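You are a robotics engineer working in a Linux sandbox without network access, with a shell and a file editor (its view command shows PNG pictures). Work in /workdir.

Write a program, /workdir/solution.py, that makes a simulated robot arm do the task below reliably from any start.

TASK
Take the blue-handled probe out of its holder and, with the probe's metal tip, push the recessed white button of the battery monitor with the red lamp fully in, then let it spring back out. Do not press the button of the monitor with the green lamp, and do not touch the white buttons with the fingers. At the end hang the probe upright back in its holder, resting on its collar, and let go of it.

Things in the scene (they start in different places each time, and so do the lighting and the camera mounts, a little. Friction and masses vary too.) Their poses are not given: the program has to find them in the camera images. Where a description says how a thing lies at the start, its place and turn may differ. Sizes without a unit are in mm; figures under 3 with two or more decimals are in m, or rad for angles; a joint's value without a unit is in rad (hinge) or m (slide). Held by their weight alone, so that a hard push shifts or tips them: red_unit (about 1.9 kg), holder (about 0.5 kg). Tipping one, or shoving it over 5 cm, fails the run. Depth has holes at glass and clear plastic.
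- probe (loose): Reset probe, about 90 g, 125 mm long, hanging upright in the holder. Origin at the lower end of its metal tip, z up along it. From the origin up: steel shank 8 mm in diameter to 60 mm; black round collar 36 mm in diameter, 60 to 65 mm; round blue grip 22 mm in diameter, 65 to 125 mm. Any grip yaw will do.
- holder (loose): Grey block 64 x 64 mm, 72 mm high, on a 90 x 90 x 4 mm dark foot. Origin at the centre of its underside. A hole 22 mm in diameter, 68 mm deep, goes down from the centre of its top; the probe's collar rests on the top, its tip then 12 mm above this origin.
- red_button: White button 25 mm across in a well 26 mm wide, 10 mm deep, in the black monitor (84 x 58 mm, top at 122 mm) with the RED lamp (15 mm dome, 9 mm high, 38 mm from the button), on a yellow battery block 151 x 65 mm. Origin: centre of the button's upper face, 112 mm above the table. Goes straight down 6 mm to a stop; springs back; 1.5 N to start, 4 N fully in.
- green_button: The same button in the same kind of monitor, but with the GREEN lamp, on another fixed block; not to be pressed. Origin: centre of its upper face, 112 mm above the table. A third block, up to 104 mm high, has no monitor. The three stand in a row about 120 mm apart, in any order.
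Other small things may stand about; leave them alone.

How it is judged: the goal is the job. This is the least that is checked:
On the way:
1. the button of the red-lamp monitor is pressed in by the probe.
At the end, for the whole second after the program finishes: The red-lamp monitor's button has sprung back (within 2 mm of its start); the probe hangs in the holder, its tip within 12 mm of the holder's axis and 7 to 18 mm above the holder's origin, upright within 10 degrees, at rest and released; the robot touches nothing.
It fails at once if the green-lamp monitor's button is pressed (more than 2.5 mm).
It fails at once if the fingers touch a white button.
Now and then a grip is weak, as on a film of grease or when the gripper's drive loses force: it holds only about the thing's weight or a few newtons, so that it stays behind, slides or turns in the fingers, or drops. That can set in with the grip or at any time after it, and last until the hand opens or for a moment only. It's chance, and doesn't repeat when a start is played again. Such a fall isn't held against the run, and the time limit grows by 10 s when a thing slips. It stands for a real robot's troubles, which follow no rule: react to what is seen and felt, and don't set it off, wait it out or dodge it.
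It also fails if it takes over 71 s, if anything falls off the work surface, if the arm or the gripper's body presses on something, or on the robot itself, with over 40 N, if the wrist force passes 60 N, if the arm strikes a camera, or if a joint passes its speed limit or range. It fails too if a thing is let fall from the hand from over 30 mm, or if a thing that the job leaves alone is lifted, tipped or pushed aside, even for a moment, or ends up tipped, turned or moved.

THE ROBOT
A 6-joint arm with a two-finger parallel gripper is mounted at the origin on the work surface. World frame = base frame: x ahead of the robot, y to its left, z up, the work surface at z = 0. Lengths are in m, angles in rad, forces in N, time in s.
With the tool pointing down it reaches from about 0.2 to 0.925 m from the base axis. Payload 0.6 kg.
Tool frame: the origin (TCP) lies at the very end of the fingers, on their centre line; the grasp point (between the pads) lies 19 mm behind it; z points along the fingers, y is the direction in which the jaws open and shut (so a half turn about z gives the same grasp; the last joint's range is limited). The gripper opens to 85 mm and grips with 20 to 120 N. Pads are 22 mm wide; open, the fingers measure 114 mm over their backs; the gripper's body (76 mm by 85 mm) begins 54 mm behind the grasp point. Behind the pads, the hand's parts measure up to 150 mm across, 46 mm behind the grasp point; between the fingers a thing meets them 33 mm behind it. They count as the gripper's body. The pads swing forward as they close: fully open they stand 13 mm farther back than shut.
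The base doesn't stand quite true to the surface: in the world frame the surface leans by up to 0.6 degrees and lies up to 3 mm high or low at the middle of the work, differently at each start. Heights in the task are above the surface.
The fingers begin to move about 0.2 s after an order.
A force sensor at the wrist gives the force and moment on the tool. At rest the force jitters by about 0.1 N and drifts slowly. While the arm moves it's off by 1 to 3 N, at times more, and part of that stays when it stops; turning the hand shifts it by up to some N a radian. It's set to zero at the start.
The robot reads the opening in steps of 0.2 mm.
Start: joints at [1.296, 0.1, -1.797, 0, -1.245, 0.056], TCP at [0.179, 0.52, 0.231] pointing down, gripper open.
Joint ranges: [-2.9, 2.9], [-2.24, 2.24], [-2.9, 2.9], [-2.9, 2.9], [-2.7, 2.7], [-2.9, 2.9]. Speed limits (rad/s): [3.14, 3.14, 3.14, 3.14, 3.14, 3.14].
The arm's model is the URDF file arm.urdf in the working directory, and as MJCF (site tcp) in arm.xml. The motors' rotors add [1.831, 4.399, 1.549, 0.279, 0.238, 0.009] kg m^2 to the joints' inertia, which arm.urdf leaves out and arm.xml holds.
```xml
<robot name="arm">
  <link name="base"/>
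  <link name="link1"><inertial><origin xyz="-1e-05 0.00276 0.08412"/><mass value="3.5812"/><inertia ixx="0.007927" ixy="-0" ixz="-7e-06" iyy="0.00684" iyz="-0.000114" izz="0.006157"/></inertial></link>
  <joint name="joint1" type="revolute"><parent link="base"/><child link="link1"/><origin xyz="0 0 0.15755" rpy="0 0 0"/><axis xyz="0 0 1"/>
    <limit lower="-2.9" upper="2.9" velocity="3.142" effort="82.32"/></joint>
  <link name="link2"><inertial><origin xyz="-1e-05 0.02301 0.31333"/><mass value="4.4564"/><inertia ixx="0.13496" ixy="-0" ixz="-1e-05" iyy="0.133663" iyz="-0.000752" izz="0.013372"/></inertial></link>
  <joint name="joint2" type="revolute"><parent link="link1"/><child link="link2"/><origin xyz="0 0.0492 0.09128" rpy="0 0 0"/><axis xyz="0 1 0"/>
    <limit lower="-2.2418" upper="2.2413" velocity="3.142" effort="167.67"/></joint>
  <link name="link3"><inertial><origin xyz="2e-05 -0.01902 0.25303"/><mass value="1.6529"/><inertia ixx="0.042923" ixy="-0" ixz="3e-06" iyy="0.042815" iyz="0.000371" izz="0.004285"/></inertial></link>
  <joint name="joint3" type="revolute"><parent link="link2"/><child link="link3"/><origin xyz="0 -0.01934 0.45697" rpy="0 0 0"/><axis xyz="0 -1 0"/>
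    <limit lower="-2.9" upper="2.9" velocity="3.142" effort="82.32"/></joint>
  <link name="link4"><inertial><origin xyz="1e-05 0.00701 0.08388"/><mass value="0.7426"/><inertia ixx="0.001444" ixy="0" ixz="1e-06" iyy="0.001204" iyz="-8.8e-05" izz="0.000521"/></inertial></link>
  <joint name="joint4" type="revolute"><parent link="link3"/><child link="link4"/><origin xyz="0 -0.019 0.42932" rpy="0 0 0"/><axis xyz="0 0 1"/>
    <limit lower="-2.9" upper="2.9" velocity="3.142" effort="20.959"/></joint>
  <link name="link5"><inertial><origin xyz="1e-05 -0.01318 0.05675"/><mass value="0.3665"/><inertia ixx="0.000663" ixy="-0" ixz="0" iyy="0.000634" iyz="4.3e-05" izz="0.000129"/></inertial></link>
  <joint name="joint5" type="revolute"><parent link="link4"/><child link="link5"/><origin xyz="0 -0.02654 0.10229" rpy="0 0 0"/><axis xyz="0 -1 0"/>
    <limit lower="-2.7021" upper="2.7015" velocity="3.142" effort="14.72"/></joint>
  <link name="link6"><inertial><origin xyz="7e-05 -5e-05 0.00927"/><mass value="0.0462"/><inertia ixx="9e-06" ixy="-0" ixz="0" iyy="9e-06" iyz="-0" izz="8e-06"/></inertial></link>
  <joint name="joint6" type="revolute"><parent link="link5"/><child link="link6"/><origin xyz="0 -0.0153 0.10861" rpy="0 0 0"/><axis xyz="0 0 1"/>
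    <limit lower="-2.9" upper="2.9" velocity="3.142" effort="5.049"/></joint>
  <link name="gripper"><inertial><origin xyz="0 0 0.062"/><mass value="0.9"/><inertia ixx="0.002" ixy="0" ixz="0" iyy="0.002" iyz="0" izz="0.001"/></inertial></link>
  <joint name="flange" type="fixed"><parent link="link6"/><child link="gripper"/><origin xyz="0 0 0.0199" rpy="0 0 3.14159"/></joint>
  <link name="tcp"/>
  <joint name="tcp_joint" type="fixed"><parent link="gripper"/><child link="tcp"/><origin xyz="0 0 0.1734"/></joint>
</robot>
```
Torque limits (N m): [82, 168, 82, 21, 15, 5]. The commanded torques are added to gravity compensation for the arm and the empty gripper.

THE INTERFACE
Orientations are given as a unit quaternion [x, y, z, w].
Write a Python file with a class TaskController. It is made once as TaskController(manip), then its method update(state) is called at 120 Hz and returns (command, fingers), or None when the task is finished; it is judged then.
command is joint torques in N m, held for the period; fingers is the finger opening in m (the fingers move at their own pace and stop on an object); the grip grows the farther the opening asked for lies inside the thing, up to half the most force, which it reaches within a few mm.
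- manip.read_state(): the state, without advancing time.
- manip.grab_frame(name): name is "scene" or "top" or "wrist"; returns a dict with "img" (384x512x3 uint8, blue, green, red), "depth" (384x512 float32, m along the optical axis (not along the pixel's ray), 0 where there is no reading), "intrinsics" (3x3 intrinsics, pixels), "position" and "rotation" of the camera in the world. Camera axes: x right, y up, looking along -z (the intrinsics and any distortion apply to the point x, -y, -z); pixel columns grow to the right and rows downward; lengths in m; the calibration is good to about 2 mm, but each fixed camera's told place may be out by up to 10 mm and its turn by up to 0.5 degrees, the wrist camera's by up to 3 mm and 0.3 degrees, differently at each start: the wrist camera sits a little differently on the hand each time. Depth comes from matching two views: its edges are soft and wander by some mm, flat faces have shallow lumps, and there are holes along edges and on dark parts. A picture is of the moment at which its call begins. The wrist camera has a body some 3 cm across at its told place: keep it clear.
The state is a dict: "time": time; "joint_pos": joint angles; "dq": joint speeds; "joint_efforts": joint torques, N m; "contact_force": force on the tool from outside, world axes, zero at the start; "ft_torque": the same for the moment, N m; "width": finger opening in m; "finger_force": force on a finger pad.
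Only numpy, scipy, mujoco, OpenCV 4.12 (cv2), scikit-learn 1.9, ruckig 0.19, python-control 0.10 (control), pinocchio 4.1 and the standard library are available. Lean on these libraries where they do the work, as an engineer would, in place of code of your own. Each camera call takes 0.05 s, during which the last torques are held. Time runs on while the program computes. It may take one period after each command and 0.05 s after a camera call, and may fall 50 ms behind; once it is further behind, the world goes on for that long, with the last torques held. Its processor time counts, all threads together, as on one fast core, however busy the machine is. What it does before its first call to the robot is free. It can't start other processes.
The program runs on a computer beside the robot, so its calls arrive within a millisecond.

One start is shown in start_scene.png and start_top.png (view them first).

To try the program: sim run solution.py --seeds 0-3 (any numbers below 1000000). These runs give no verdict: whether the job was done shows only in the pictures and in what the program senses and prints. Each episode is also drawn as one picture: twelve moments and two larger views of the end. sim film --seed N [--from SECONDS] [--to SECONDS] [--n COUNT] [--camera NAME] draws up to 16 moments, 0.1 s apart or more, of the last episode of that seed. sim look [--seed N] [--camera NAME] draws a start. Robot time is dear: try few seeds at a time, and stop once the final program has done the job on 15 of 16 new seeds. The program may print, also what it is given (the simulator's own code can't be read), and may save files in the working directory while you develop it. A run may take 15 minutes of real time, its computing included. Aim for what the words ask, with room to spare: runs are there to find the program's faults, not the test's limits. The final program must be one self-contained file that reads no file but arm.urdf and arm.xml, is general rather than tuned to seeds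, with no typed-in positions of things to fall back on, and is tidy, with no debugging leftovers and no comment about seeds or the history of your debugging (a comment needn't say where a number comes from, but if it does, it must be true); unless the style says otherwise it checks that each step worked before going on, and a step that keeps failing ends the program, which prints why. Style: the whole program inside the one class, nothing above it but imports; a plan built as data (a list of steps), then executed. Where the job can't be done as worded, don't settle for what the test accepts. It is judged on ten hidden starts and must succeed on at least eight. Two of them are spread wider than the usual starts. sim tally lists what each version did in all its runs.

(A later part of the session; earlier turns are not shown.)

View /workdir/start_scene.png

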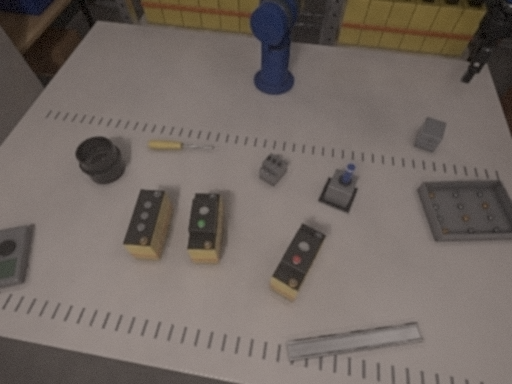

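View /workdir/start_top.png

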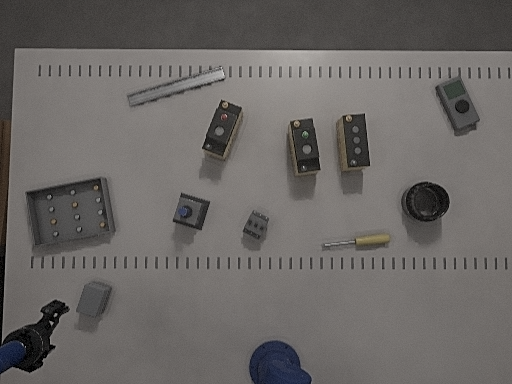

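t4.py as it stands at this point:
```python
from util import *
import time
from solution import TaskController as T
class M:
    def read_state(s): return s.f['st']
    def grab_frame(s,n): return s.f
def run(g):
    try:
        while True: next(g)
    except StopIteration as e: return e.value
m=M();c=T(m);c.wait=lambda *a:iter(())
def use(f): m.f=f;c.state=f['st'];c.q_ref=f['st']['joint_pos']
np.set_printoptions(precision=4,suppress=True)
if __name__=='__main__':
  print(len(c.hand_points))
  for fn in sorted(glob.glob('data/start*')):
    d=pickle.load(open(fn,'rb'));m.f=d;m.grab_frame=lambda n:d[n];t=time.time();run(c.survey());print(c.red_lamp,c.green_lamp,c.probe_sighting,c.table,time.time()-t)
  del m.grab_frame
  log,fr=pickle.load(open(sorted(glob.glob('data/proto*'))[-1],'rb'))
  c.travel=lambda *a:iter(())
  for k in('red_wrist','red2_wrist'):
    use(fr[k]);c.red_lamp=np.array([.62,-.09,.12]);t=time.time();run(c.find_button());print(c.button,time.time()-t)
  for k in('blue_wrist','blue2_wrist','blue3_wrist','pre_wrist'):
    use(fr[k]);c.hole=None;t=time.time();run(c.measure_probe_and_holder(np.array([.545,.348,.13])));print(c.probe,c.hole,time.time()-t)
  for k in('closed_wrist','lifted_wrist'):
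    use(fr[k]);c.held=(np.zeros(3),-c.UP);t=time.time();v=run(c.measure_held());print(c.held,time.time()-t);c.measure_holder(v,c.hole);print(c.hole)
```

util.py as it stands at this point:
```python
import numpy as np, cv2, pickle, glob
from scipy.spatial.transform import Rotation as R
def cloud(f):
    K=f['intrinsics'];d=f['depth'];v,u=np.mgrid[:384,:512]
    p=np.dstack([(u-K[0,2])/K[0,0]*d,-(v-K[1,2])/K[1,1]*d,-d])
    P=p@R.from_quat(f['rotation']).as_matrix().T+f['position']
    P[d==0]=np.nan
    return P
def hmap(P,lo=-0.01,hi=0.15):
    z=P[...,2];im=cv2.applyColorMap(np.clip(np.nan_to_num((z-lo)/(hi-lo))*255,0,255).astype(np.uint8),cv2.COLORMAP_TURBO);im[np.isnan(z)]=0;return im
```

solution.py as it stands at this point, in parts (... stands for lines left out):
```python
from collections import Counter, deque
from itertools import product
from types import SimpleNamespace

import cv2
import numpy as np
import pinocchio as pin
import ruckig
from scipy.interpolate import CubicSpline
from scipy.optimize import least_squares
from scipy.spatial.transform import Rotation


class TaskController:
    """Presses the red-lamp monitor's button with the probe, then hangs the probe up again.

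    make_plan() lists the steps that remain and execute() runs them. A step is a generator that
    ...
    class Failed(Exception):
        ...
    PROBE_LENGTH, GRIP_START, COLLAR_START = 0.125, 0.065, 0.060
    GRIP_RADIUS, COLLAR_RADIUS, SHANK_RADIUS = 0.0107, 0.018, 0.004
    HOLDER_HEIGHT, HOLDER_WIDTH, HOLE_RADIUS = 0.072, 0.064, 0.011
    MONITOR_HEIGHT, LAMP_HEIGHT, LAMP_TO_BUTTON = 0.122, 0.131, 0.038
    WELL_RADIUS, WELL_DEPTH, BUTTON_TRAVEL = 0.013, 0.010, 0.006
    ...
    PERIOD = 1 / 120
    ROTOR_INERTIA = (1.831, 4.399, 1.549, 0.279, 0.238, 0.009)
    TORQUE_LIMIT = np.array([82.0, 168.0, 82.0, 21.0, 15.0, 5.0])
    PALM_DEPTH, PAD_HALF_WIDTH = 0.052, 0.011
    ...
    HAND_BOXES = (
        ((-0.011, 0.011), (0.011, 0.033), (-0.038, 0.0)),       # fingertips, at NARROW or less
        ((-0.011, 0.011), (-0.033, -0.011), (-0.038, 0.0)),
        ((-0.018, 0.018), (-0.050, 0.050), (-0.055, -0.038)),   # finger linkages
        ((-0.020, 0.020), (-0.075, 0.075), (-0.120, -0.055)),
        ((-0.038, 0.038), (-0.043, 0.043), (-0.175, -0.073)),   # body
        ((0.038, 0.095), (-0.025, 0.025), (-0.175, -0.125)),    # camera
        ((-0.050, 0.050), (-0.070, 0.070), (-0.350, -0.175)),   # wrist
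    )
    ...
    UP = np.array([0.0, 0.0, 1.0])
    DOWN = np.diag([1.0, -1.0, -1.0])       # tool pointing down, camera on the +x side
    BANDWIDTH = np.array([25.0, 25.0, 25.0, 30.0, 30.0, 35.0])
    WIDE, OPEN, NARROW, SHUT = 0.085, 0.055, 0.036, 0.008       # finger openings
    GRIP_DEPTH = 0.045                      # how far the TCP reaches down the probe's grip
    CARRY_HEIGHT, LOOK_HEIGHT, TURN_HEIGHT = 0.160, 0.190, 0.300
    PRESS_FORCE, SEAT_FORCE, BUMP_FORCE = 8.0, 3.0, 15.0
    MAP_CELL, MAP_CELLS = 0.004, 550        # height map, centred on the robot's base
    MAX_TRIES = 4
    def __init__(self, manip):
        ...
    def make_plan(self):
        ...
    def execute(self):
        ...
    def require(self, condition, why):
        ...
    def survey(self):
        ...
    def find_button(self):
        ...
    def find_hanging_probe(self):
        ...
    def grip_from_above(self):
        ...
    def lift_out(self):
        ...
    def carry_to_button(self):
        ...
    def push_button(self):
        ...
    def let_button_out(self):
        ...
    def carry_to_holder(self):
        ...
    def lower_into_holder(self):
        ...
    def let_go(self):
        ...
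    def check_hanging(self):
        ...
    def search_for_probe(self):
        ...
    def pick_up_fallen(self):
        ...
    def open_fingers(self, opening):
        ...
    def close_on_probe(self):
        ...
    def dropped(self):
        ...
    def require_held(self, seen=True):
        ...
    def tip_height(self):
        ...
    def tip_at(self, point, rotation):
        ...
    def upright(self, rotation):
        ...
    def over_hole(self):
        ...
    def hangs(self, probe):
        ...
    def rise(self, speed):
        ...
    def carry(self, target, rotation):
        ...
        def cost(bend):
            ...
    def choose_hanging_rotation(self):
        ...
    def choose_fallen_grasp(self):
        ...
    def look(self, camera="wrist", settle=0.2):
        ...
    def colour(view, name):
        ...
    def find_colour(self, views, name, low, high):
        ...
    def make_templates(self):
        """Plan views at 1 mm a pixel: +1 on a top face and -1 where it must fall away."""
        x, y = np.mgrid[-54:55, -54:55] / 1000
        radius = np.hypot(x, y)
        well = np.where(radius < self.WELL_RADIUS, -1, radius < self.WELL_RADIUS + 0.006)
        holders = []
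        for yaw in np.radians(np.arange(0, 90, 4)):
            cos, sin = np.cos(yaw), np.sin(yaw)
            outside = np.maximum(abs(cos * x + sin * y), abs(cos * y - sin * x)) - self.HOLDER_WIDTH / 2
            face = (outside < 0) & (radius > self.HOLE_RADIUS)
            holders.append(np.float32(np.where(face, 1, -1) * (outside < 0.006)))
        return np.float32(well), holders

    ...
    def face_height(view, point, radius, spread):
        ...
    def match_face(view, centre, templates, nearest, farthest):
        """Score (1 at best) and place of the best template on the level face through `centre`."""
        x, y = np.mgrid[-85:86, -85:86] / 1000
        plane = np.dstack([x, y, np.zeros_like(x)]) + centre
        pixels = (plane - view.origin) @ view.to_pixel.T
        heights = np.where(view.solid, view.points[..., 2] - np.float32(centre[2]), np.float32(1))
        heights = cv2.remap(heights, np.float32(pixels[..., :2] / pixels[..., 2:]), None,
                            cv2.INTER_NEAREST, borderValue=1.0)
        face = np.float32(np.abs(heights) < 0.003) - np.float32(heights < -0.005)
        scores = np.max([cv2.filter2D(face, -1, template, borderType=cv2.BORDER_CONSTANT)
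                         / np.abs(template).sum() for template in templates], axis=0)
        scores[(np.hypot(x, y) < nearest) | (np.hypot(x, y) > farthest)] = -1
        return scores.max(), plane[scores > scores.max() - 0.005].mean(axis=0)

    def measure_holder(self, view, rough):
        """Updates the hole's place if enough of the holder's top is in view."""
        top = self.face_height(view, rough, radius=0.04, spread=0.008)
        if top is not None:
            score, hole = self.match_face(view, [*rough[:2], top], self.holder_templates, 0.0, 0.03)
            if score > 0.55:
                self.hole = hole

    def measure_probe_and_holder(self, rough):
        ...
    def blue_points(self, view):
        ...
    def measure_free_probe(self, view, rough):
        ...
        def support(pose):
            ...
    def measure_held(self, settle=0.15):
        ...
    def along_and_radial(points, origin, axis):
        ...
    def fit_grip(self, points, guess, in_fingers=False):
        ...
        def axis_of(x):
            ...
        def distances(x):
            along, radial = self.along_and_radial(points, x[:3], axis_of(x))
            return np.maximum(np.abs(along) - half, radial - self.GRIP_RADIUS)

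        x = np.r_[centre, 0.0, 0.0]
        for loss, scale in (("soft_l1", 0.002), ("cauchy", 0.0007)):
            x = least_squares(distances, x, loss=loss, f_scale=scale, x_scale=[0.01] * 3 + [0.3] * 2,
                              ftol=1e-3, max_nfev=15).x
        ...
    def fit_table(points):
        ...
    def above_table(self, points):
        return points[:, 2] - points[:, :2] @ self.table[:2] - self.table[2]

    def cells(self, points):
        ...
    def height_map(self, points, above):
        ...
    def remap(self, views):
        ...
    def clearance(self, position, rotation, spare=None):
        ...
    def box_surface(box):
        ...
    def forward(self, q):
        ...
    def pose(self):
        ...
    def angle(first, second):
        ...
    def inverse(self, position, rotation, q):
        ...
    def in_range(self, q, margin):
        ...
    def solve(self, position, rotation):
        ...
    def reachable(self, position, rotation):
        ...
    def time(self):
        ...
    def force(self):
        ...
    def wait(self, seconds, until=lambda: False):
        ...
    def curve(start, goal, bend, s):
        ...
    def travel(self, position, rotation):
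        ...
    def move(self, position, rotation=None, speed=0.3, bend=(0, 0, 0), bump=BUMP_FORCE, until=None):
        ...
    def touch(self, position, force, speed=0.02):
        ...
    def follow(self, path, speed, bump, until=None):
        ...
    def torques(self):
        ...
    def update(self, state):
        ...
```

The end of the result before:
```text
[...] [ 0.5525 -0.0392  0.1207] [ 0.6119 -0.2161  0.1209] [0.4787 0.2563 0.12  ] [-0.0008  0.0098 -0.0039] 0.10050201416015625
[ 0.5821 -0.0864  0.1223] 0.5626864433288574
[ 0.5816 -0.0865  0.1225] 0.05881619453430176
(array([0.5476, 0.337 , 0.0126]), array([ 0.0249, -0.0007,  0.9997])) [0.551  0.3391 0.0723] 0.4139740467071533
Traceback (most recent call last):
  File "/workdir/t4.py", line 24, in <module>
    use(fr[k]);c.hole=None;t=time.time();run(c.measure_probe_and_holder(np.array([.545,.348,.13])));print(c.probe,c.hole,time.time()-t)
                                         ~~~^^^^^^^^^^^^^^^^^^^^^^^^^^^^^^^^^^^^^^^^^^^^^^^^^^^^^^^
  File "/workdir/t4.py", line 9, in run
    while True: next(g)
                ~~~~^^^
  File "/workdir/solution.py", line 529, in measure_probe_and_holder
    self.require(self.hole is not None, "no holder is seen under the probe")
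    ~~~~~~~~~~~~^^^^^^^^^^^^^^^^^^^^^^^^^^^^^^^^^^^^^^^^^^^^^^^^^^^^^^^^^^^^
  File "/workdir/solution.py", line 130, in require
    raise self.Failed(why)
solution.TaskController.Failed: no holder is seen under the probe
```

```bash
cd /workdir; python - <<'E'
s=open('solution.py').read()
s=s.replace("""        scores = np.max([cv2.filter2D(face, -1, template, borderType=cv2.BORDER_CONSTANT)
                         / np.abs(template).sum() for template in templates], axis=0)""","""        scores = np.max([cv2.filter2D(face, -1, template, borderType=cv2.BORDER_CONSTANT)
                         / np.abs(template).sum() for template in templates], axis=0)
        print(scores.max());cv2.imwrite(f'f{np.random.randint(1e6)}_{scores.max():.2f}.png',np.uint8(face*127+127))""").replace("score > 0.55","score > 0.3")
open('/tmp/solution.py','w').write(s)
E
cp t4.py util.py /tmp/; OMP_NUM_THREADS=1 python /tmp/t4.py; python -c "
import cv2,glob,numpy as np,os
fs=sorted(glob.glob('f*_0.*.png'),key=os.path.getmtime);i=[cv2.resize(cv2.imread(f),None,fx=2,fy=2,interpolation=0) for f in fs];cv2.imwrite('m.png',np.vstack([np.hstack(i[:4]),np.hstack(i[4:8])]))"; rm f*_0.*.png
```

View /workdir/m.png

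```text
2188
[ 0.6515 -0.147   0.1204] [0.6148 0.0358 0.123 ] [0.5343 0.2299 0.1201] [ 0.0089 -0.0022 -0.0042] 0.2099614143371582
[ 0.6346 -0.1162  0.1201] [ 0.5147 -0.2104  0.1175] [0.5512 0.2292 0.1192] [ 0.0055  0.0087 -0.0025] 0.17818045616149902
[ 0.6189 -0.0898  0.1195] [0.6385 0.0669 0.1197] [0.5506 0.3399 0.1196] [-0.0109  0.0077  0.0012] 0.09549117088317871
[0.7217 0.146  0.1369] [ 0.6478 -0.0838  0.136 ] [0.4466 0.233  0.1261] [-0.0014  0.0079  0.0131] 0.09144783020019531
[ 0.6387 -0.2726  0.125 ] [ 0.6456 -0.1181  0.129 ] [0.628  0.305  0.1215] [-0.0087 -0.0013  0.0021] 0.09417986869812012
[ 0.5525 -0.0392  0.1207] [ 0.6119 -0.2161  0.1209] [0.4787 0.2563 0.12  ] [-0.0008  0.0098 -0.0039] 0.09104347229003906
0.90933335
[ 0.5821 -0.0864  0.1223] 0.4017782211303711
0.9111111
[ 0.5816 -0.0865  0.1225] 0.11802315711975098
0.6450441
(array([0.5476, 0.337 , 0.0126]), array([ 0.0249, -0.0007,  0.9997])) [0.551  0.3391 0.0723] 0.42966198921203613
0.53369135
(array([0.5498, 0.3356, 0.0128]), array([0.0023, 0.0244, 0.9997])) [0.5509 0.3396 0.0726] 0.4046921730041504
0.55613214
(array([0.5483, 0.336 , 0.0127]), array([0.0036, 0.0002, 1.    ])) [0.5493 0.3372 0.0726] 0.40505385398864746
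0.57786244
(array([0.5489, 0.3381, 0.0133]), array([ 0.0086, -0.0018,  1.    ])) [0.5518 0.3386 0.073 ] 0.4031240940093994
(array([-0.002 , -0.0023,  0.0797]), array([ 0.0117,  0.    , -0.9999])) 0.03300309181213379
0.44559765
[0.5523 0.3391 0.0729]
(array([-0.002 , -0.0022,  0.0798]), array([ 0.0105, -0.    , -0.9999])) 0.03303408622741699
0.66689765
[0.5513 0.3396 0.072 ]
```

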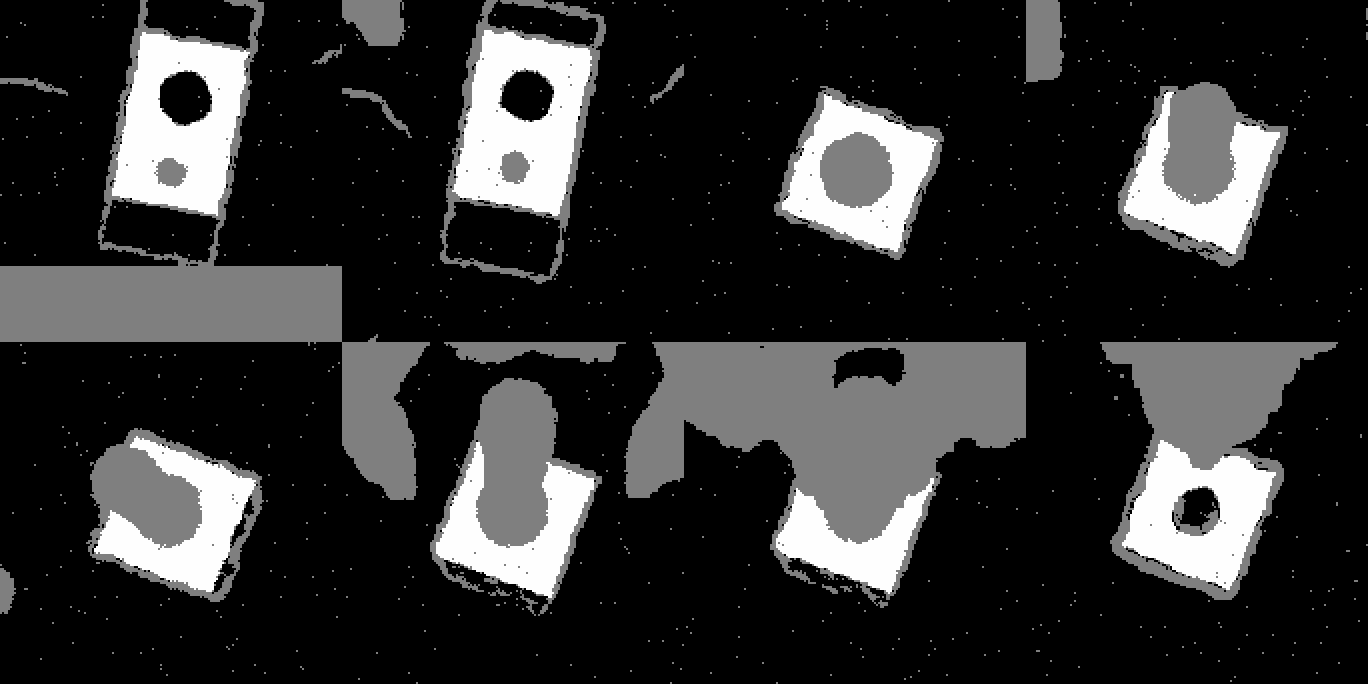

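```bash
cd /workdir; python - <<'E'
s=open('solution.py').read()
a=s.index("        x, y = np.mgrid[-85:86");b=s.index("    def measure_holder")
s=s[:a]+'''        border = len(templates[0]) // 2
        size = round(1000 * farthest) + border
        x, y = np.mgrid[-size:size + 1, -size:size + 1] / 1000
        plane = np.dstack([x, y, np.zeros_like(x)]) + centre
        pixels = (plane - view.origin) @ view.to_pixel.T
        heights = np.where(view.solid, view.points[..., 2] - np.float32(centre[2]), np.float32(1))
        heights = cv2.remap(heights, np.float32(pixels[..., :2] / pixels[..., 2:]), None,
                            cv2.INTER_NEAREST, borderValue=1.0)
        face = np.float32(np.abs(heights) < 0.003) - np.float32(heights < -0.005)
        scores = np.max([cv2.matchTemplate(face, template, cv2.TM_CCORR) / np.abs(template).sum()
                         for template in templates], axis=0)
        inner = np.s_[border:-border, border:-border]
        distance = np.hypot(x, y)[inner]
        scores[(distance < nearest) | (distance > farthest)] = -1
        return scores.max(), plane[inner][scores > scores.max() - 0.005].mean(axis=0)

'''+s[b:]
s=s.replace("score > 0.55","score > 0.4").replace("ftol=1e-3, max_nfev=15","ftol=1e-4, max_nfev=25")
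open('solution.py','w').write(s)
E
OMP_NUM_THREADS=1 python t4.py; OMP_NUM_THREADS=1 python -m cProfile -s tottime t4.py | sed -n 17,42p
```

```text
2188
[ 0.6515 -0.147   0.1204] [0.6148 0.0358 0.123 ] [0.5343 0.2299 0.1201] [ 0.0089 -0.0022 -0.0042] 0.1768944263458252
[ 0.6346 -0.1162  0.1201] [ 0.5147 -0.2104  0.1175] [0.5512 0.2292 0.1192] [ 0.0055  0.0087 -0.0025] 0.10617208480834961
[ 0.6189 -0.0898  0.1195] [0.6385 0.0669 0.1197] [0.5506 0.3399 0.1196] [-0.0109  0.0077  0.0012] 0.10314702987670898
[0.7217 0.146  0.1369] [ 0.6478 -0.0838  0.136 ] [0.4466 0.233  0.1261] [-0.0014  0.0079  0.0131] 0.09718847274780273
[ 0.6387 -0.2726  0.125 ] [ 0.6456 -0.1181  0.129 ] [0.628  0.305  0.1215] [-0.0087 -0.0013  0.0021] 0.09397315979003906
[ 0.5525 -0.0392  0.1207] [ 0.6119 -0.2161  0.1209] [0.4787 0.2563 0.12  ] [-0.0008  0.0098 -0.0039] 0.10089755058288574
[ 0.5821 -0.0864  0.1223] 0.41339778900146484
[ 0.5816 -0.0865  0.1225] 0.10376191139221191
(array([0.5476, 0.337 , 0.0126]), array([ 0.0246, -0.0012,  0.9997])) [0.551  0.3391 0.0723] 0.370647668838501
(array([0.5498, 0.3356, 0.0128]), array([0.0023, 0.0244, 0.9997])) [0.5509 0.3396 0.0726] 0.3010830879211426
(array([0.5483, 0.336 , 0.0127]), array([0.0036, 0.0002, 1.    ])) [0.5493 0.3372 0.0726] 0.3007035255432129
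(array([0.5489, 0.3381, 0.0133]), array([ 0.0086, -0.0018,  1.    ])) [0.5518 0.3386 0.073 ] 0.29152536392211914
(array([-0.002 , -0.0023,  0.0797]), array([ 0.0117,  0.    , -0.9999])) 0.03379249572753906
[0.5523 0.3391 0.0729]
(array([-0.002 , -0.0022,  0.0798]), array([ 0.0105, -0.    , -0.9999])) 0.05006146430969238
[0.5513 0.3396 0.072 ]
[0.5513 0.3396 0.072 ]
         680772 function calls (663783 primitive calls) in 3.924 seconds

   Ordered by: internal time

   ncalls  tottime  percall  cumtime  percall filename:lineno(function)
      140    1.066    0.008    1.066    0.008 {matchTemplate}
       40    0.312    0.008    0.669    0.017 solution.py:427(look)
        7    0.165    0.024    0.165    0.024 {built-in method _pickle.load}
        6    0.155    0.026    0.155    0.026 solution.py:623(above_table)
    98/94    0.152    0.002    0.158    0.002 {built-in method _imp.create_dynamic}
       20    0.141    0.007    0.141    0.007 {transform}
     2371    0.119    0.000    0.152    0.000 _linalg.py:2623(norm)
       80    0.098    0.001    0.098    0.001 {split}
       18    0.090    0.005    0.234    0.013 solution.py:461(find_colour)
      518    0.087    0.000    0.087    0.000 {built-in method marshal.loads}
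       20    0.072    0.004    0.072    0.004 {merge}
       29    0.052    0.002    0.053    0.002 numeric.py:1779(indices)
     2871    0.043    0.000    0.043    0.000 {method 'reduce' of 'numpy.ufunc' objects}
    98/58    0.036    0.000    0.475    0.008 {built-in method _imp.exec_dynamic}
       26    0.035    0.001    0.035    0.001 {erode}
       44    0.035    0.001    0.100    0.002 solution.py:449(colour)
        8    0.032    0.004    0.036    0.004 solution.py:494(face_height)
      805    0.032    0.000    0.057    0.000 solution.py:579(along_and_radial)
        8    0.031    0.004    1.110    0.139 solution.py:502(match_face)
        6    0.027    0.004    0.039    0.007 solution.py:611(fit_table)
```

```bash
cd /workdir; python - <<'E'
import cv2,numpy as np,time
from scipy.signal import fftconvolve
f=np.random.rand(169,169).astype('f');t=np.random.rand(23,109,109).astype('f')
def T(g):
    g();a=time.process_time();g();print(time.process_time()-a)
T(lambda:[cv2.matchTemplate(f,k,cv2.TM_CCORR) for k in t])
T(lambda:fftconvolve(f[None],t,'valid',axes=(1,2)))
T(lambda:[fftconvolve(f,k,'valid') for k in t])
cv2.setNumThreads(1)
T(lambda:[cv2.matchTemplate(f,k,cv2.TM_CCORR) for k in t])
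cv2.ipp.setUseIPP(False)
T(lambda:[cv2.matchTemplate(f,k,cv2.TM_CCORR) for k in t])
E
```

```text
0.18769137999999996
0.039543193999999726
0.043017991000000144
0.19637804400000025
0.024023085000000055
```

```bash
cd /workdir; python - <<'E'
s=open('solution.py').read()
s=s.replace("cv2.matchTemplate(face, template, cv2.TM_CCORR) / np.abs(template).sum()",'correlate(face, template, "valid", "fft") / np.abs(template).sum()')
s=s.replace("from scipy.spatial","from scipy.signal import correlate\nfrom scipy.spatial")
s=s.replace("np.arange(0, 90, 4)","np.arange(0, 90, 5)")
s=s.replace("return points[:, 2] - points[:, :2] @ self.table[:2] - self.table[2]","return points[:, 2] - self.table[0] * points[:, 0] - self.table[1] * points[:, 1] - self.table[2]")
open('solution.py','w').write(s)
E
OMP_NUM_THREADS=1 python t4.py | tail -10; python mkdev.py; sim run dev.py --seeds 0-1
```

```text
[ 0.5821 -0.0864  0.1223] 0.06944680213928223
[ 0.5816 -0.0865  0.1225] 0.04579734802246094
(array([0.5476, 0.337 , 0.0126]), array([ 0.0246, -0.0012,  0.9997])) [0.5509 0.3391 0.0723] 0.1652061939239502
(array([0.5498, 0.3356, 0.0128]), array([0.0023, 0.0244, 0.9997])) [0.5509 0.3396 0.0726] 0.10786747932434082
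(array([0.5483, 0.336 , 0.0127]), array([0.0036, 0.0002, 1.    ])) [0.5493 0.3374 0.0726] 0.11044788360595703
(array([0.5489, 0.3381, 0.0133]), array([ 0.0086, -0.0018,  1.    ])) [0.5514 0.3385 0.073 ] 0.10921120643615723
(array([-0.002 , -0.0023,  0.0797]), array([ 0.0117,  0.    , -0.9999])) 0.03292536735534668
[0.5522 0.3389 0.0729]
(array([-0.002 , -0.0022,  0.0798]), array([ 0.0105, -0.    , -0.9999])) 0.02941751480102539
[0.552  0.3393 0.072 ]
seed 0: ran (18.88 s, 0.07 s of it while the program computed)
  peaks (forces smoothed over 0.04 s; joint_speed as a share of its limit): {'wrist_N': 8.82, 'joint_speed': 0.31}
  printed:
      [ 0.13] survey the table: F=[ 0. -0.  0.] held=None tip=None hole=None btn=None
         match 0.92
      [ 2.93] find the red monitor's button: F=[ 3.1 -3.1 -0.1] held=None tip=None hole=None btn=[681.3, 154.2, 127.7]
         match 0.55
      [ 4.17] find the probe in its holder: F=[ 2.9 -3.1 -0. ] held=None tip=[440.1, 236.1, 18.4] hole=[439.2, 235.8, 78.2] btn=[681.3, 154.2, 127.7]
      [ 5.96] grip the probe: F=[ 3.1 -2.9  4. ] held=[[0.3, 0.9, 79.9], [-2.1, 0.0, -1000.0]] tip=[439.7, 233.6, 18.6] hole=[439.2, 235.8, 78.2] btn=[681.3, 154.2, 127.7]
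      [ 7.14] lift the probe out: F=[ 2.8 -2.8 -1.1] held=[[0.3, 0.7, 80.0], [-2.1, 0.0, -1000.0]] tip=[439.4, 233.6, 160.0] hole=[439.2, 235.8, 78.2] btn=[681.3, 154.2, 127.7]
      [ 8.51] carry the probe to the button: F=[ 2.7 -3.1 -0.9] held=[[0.4, 0.8, 80.0], [-4.2, 0.0, -1000.0]] tip=[681.5, 154.1, 159.9] hole=[439.2, 235.8, 78.2] btn=[681.3, 154.2, 127.7]
     10.4 s  tip +0.1 mm from the button's stop, 0.2 mm from its centre
      [10.36] push the button in: F=[ 1.8 -3.2  8.8] held=[[0.1, 1.0, 80.0], [-1.1, 0.0, -1000.0]] tip=[681.4, 154.0, 111.8] hole=[439.2, 235.8, 78.2] btn=[681.3, 154.2, 127.7]
      [11.54] let the button spring back: F=[ 2.7 -3.1 -1.3] held=[[0.2, 1.0, 79.9], [-1.6, 0.0, -1000.0]] tip=[681.0, 154.0, 160.0] hole=[439.2, 235.8, 78.2] btn=[681.3, 154.2, 127.7]
         match 0.65
      [12.92] carry the probe to the holder: F=[ 3.1 -3.  -1. ] held=[[0.6, 0.9, 79.9], [-5.2, 0.0, -1000.0]] tip=[439.4, 236.0, 160.1] hole=[438.7, 236.3, 77.8] btn=[681.3, 154.2, 127.7]
      [15.47] lower the probe onto its collar: F=[ 2.2 -3.7  3.6] held=[[0.4, 1.0, 80.0], [-4.3, -0.0, -1000.0]] tip=[438.6, 236.4, 18.6] hole=[438.7, 236.3, 77.8] btn=[681.3, 154.2, 127.7]
      [16.44] let go of the probe: F=[ 2.7 -3.2 -0.1] held=[[0.4, 1.0, 80.0], [-4.3, -0.0, -1000.0]] tip=[438.6, 236.4, 18.6] hole=[438.7, 236.3, 77.8] btn=[681.3, 154.2, 127.7]
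         match 0.56
      [17.51] check that the probe hangs: F=[ 2.9 -3.2 -0.3] held=[[0.4, 1.0, 80.0], [-4.3, -0.0, -1000.0]] tip=[438.9, 236.8, 18.4] hole=[438.7, 236.4, 78.2] btn=[681.3, 154.2, 127.7]
     17.5 s  done: the button was pressed and the probe hangs in its holder
    data/run_1799219939.198.pkl
seed 1: ran (21.02 s, 0.05 s of it while the program computed)
  peaks (forces smoothed over 0.04 s; joint_speed as a share of its limit): {'wrist_N': 9.02, 'joint_speed': 0.29}
  printed:
      [ 0.18] survey the table: F=[ 0.  0. -0.] held=None tip=None hole=None btn=None
         match 0.92
      [ 3.17] find the red monitor's button: F=[-2.9  0.1  0.1] held=None tip=None hole=None btn=[581.0, -86.3, 122.5]
         match 0.57
      [ 4.78] find the probe in its holder: F=[-2.9 -0.1 -0.2] held=None tip=[548.5, 339.8, 12.6] hole=[550.6, 338.7, 72.3] btn=[581.0, -86.3, 122.5]
      [ 6.58] grip the probe: F=[-3.1  0.8  4. ] held=[[-0.3, -2.2, 79.4], [5.8, -0.0, -1000.0]] tip=[549.4, 339.7, 13.3] hole=[550.6, 338.7, 72.3] btn=[581.0, -86.3, 122.5]
      [ 7.81] lift the probe out: F=[-2.9  0.1 -1.1] held=[[-0.9, -2.2, 79.4], [10.9, -0.0, -999.9]] tip=[548.6, 339.7, 160.0] hole=[550.6, 338.7, 72.3] btn=[581.0, -86.3, 122.5]
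      [ 9.92] carry the probe to the button: F=[-3.   0.1 -1. ] held=[[-0.9, -2.3, 79.5], [11.8, 0.0, -999.9]] tip=[581.0, -86.2, 159.9] hole=[550.6, 338.7, 72.3] btn=[581.0, -86.3, 122.5]
     11.8 s  tip +0.5 mm from the button's stop, 0.2 mm from its centre
      [11.78] push the button in: F=[-4.2  0.5  8.9] held=[[-1.4, -2.2, 79.3], [16.1, -0.0, -999.9]] tip=[581.0, -86.4, 107.0] hole=[550.6, 338.7, 72.3] btn=[581.0, -86.3, 122.5]
      [12.97] let the button spring back: F=[-2.9  0.1 -1.2] held=[[-0.9, -2.3, 79.3], [11.0, 0.0, -999.9]] tip=[581.0, -86.4, 160.0] hole=[550.6, 338.7, 72.3] btn=[581.0, -86.3, 122.5]
         match 0.68
      [15.07] carry the probe to the holder: F=[-2.9 -0.  -1.2] held=[[-1.6, -2.3, 79.3], [18.0, 0.0, -999.8]] tip=[549.9, 338.8, 160.0] hole=[551.8, 339.3, 71.8] btn=[581.0, -86.3, 122.5]
      [17.62] lower the probe onto its collar: F=[-3.7  0.   3.8] held=[[-1.0, -2.2, 79.3], [12.5, 0.0, -999.9]] tip=[552.6, 339.3, 13.5] hole=[551.8, 339.3, 71.8] btn=[581.0, -86.3, 122.5]
      [18.60] let go of the probe: F=[-2.8  0.  -0.2] held=[[-1.0, -2.2, 79.3], [12.5, 0.0, -999.9]] tip=[552.6, 339.3, 13.5] hole=[551.8, 339.3, 71.8] btn=[581.0, -86.3, 122.5]
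         match 0.58
      [19.72] check that the probe hangs: F=[-2.8 -0.3 -0. ] held=[[-1.0, -2.2, 79.3], [12.5, 0.0, -999.9]] tip=[551.3, 340.9, 12.6] hole=[551.6, 339.4, 72.4] btn=[581.0, -86.3, 122.5]
     19.7 s  done: the button was pressed and the probe hangs in its holder
    data/run_1799219943.405.pkl
seed 0 drawn, picture: /workdir/pics/film_9_0.png
seed 1 drawn, picture: /workdir/pics/film_9_1.png
2 run
```

View /workdir/pics/film_9_1.png

```bash
cd /workdir; cat > t5.py <<'E'
from util import *
import sys,matplotlib; matplotlib.use('Agg'); import matplotlib.pyplot as plt
fs=sys.argv[1:] or sorted(glob.glob('data/run*'))[-2:]
fig,ax=plt.subplots(len(fs),3,figsize=(20,5*len(fs)),squeeze=False)
for a,fn in zip(ax,fs):
    log,fr=pickle.load(open(fn,'rb'))
    g=lambda k,L=log:np.array([l[k] for l in L])
    a[0].plot(g('time'),g('contact_force'));a[0].plot(g('time'),g('finger_force')/10,'k');a[0].plot(g('time'),g('width')*100,'m');a[0].grid()
    L=[l for l in log if l['step'].startswith(('push','let the'))]
    if L:
        z=g('p',L)[:,2]*1e3;a[1].plot(z-z.min(),g('contact_force',L)[:,2],'.-');a[1].set_xlim(-1,20);a[1].grid()
    a[2].plot(g('time'),(g('pd')-g('p'))*1e3);a[2].plot(g('time'),g('cpu')*10,'k.');a[2].grid()
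plt.tight_layout();plt.savefig('m.png',dpi=80)
E
python t5.py
```

View /workdir/m.png

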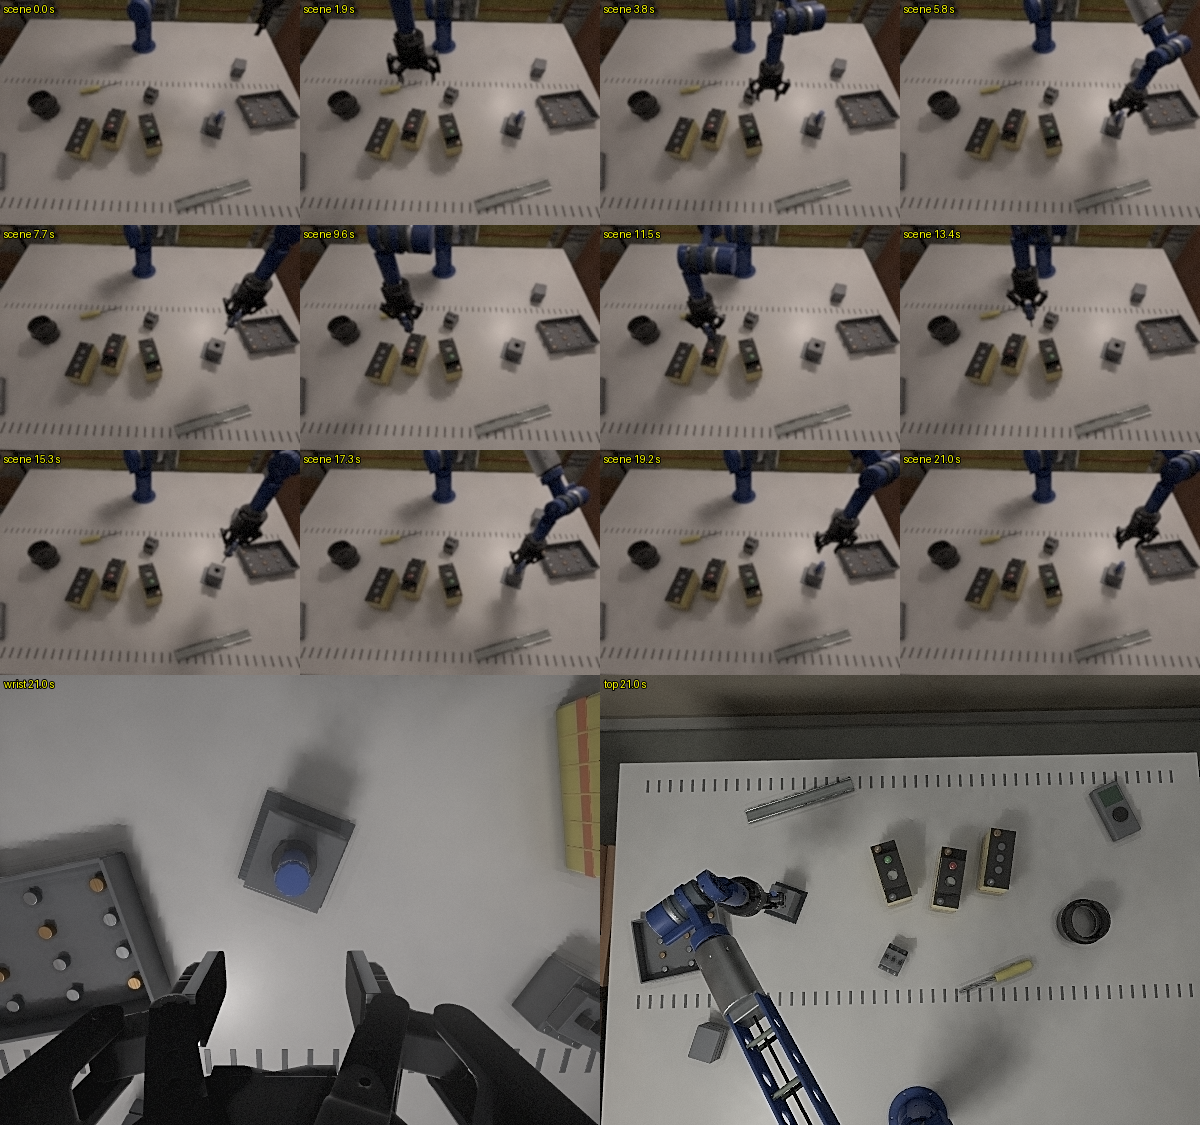

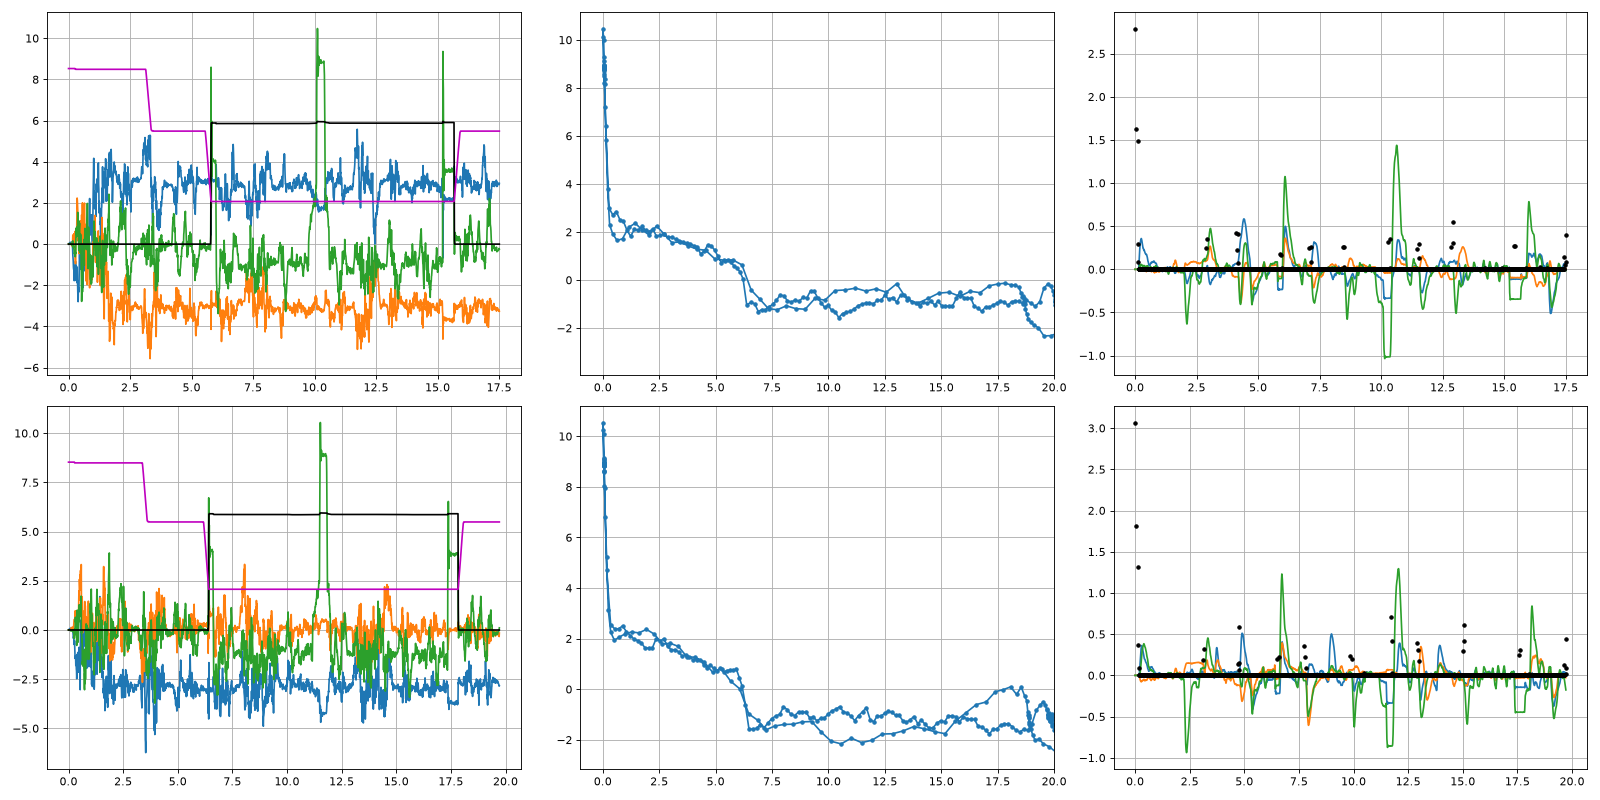

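```bash
cd /workdir; cat > inj.py <<'E'
_Dev=TaskController
class TaskController(_Dev):
    STEP,DELAY=INJ
    t0=None
    def update(s,st):
        r=super().update(st)
        if r is None: return r
        if s.t0 is None and s.step==s.STEP: s.t0=st['time']+s.DELAY
        if s.t0 is not None and s.t0<st['time']<s.t0+0.25: return r[0],0.026
        return r
E
inj(){ sed "s/=INJ/=('$1',$2)/" inj.py > /tmp/i.py; python mkdev.py /tmp/i.py; sim run dev.py --seeds $3; }; declare -f inj > inj.sh; inj "carry the probe to the button" 0.4 2
```

```text
seed 2: ran (24.4 s, 0.33 s of it while the program computed)
  peaks (forces smoothed over 0.04 s; joint_speed as a share of its limit): {'wrist_N': 3.94, 'joint_speed': 0.29}
  printed:
      [ 0.13] survey the table: F=[-0. -0. -0.] held=None tip=None hole=None btn=None
         match 0.9
      [ 3.22] find the red monitor's button: F=[-0.9 -0.7 -0.2] held=None tip=None hole=None btn=[592.2, -117.3, 122.1]
         match 0.54
      [ 4.65] find the probe in its holder: F=[-0.5 -0.6  0.2] held=None tip=[544.5, 228.0, 14.1] hole=[543.5, 226.5, 74.2] btn=[592.2, -117.3, 122.1]
      [ 6.44] grip the probe: F=[-0.7 -0.9  4.1] held=[[-0.0, 0.3, 80.1], [-1.4, 0.0, -1000.0]] tip=[544.0, 225.7, 14.1] hole=[543.5, 226.5, 74.2] btn=[592.2, -117.3, 122.1]
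      [ 7.65] lift the probe out: F=[-0.9 -0.4 -0.8] held=[[0.1, 0.2, 80.0], [-2.5, -0.0, -1000.0]] tip=[543.8, 225.8, 160.1] hole=[543.5, 226.5, 74.2] btn=[592.2, -117.3, 122.1]
      8.7 s  could not carry the probe to the button: the probe has slipped out of the fingers
      [12.14] search for the probe: F=[-0.8 -0.7  0.1] held=[[0.1, 0.2, 80.0], [-2.5, -0.0, -1000.0]] tip=[676.1, -65.3, 26.2] hole=[543.5, 226.5, 74.2] btn=[592.2, -117.3, 122.1]
     12.5 s  could not pick up the fallen probe: it lies where the fingers cannot get round it
      [15.29] search for the probe: F=[-1.  -0.4  0.1] held=[[0.1, 0.2, 80.0], [-2.5, -0.0, -1000.0]] tip=[671.7, -66.6, 25.2] hole=[543.5, 226.5, 74.2] btn=[592.2, -117.3, 122.1]
     15.6 s  could not pick up the fallen probe: it lies where the fingers cannot get round it
      [18.72] search for the probe: F=[-0.9 -0.5  0.1] held=[[0.1, 0.2, 80.0], [-2.5, -0.0, -1000.0]] tip=[675.2, -65.8, 24.9] hole=[543.5, 226.5, 74.2] btn=[592.2, -117.3, 122.1]
     19.1 s  could not pick up the fallen probe: it lies where the fingers cannot get round it
      [22.66] search for the probe: F=[-0.9 -0.6  0.1] held=[[0.1, 0.2, 80.0], [-2.5, -0.0, -1000.0]] tip=[676.2, -69.7, 25.3] hole=[543.5, 226.5, 74.2] btn=[592.2, -117.3, 122.1]
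     23.0 s  could not pick up the fallen probe: it lies where the fingers cannot get round it
    Giving up: 'pick up the fallen probe' failed 4 times.
    data/run_1799220016.901.pkl
seed 2 drawn, picture: /workdir/pics/film_10_2.png
1 run
```

View /workdir/pics/film_10_2.png

```bash
cd /workdir; sim film --seed 2 --from 7.9 --to 9.6 --n 16 --camera scene
```

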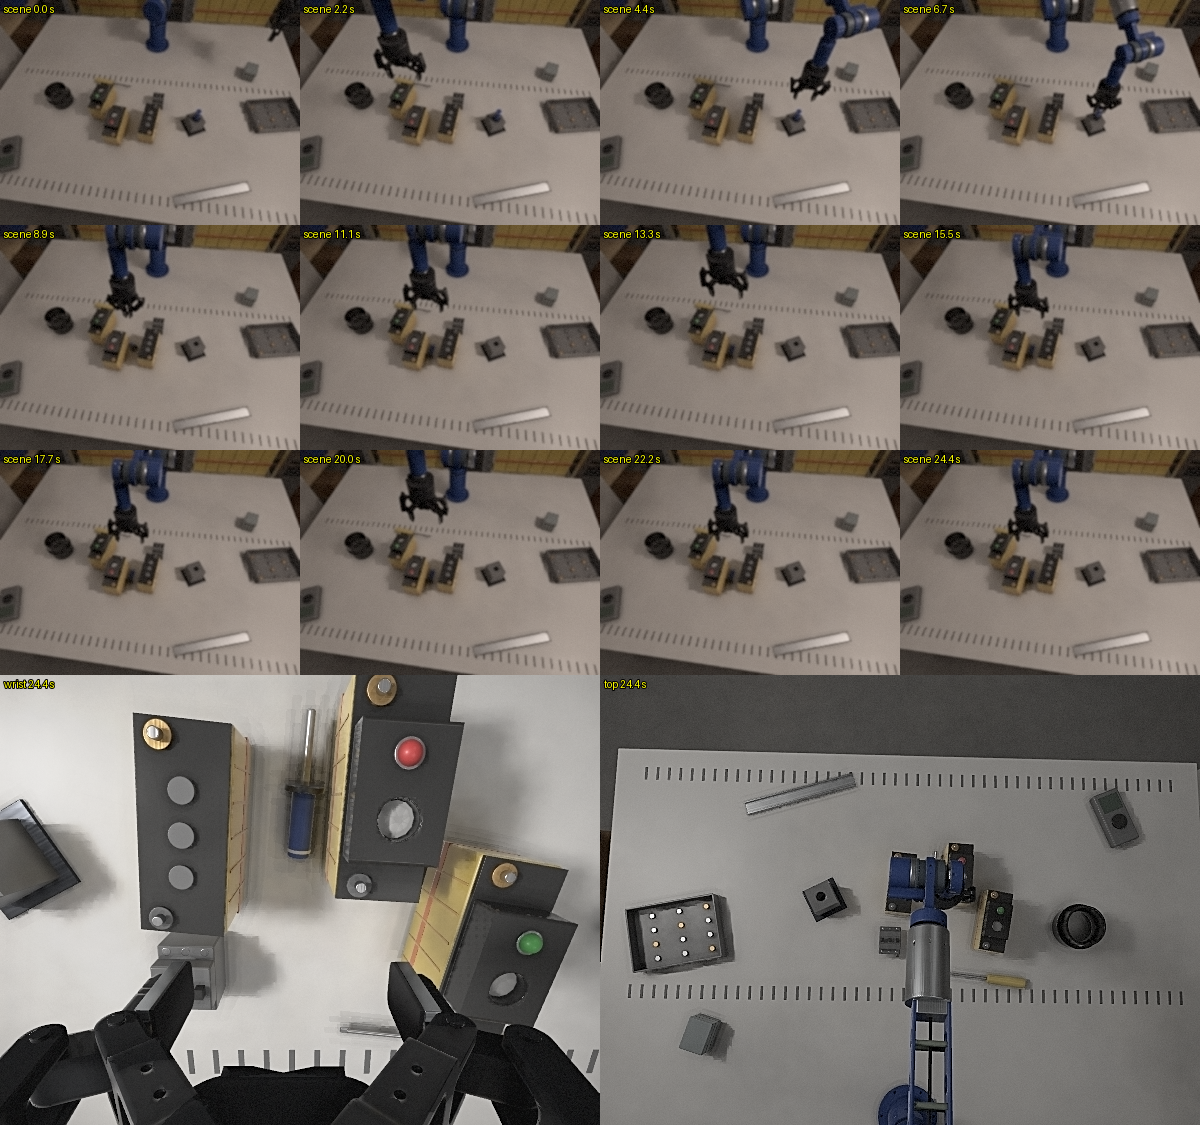

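```text
picture: /workdir/pics/part_0_2.png
```

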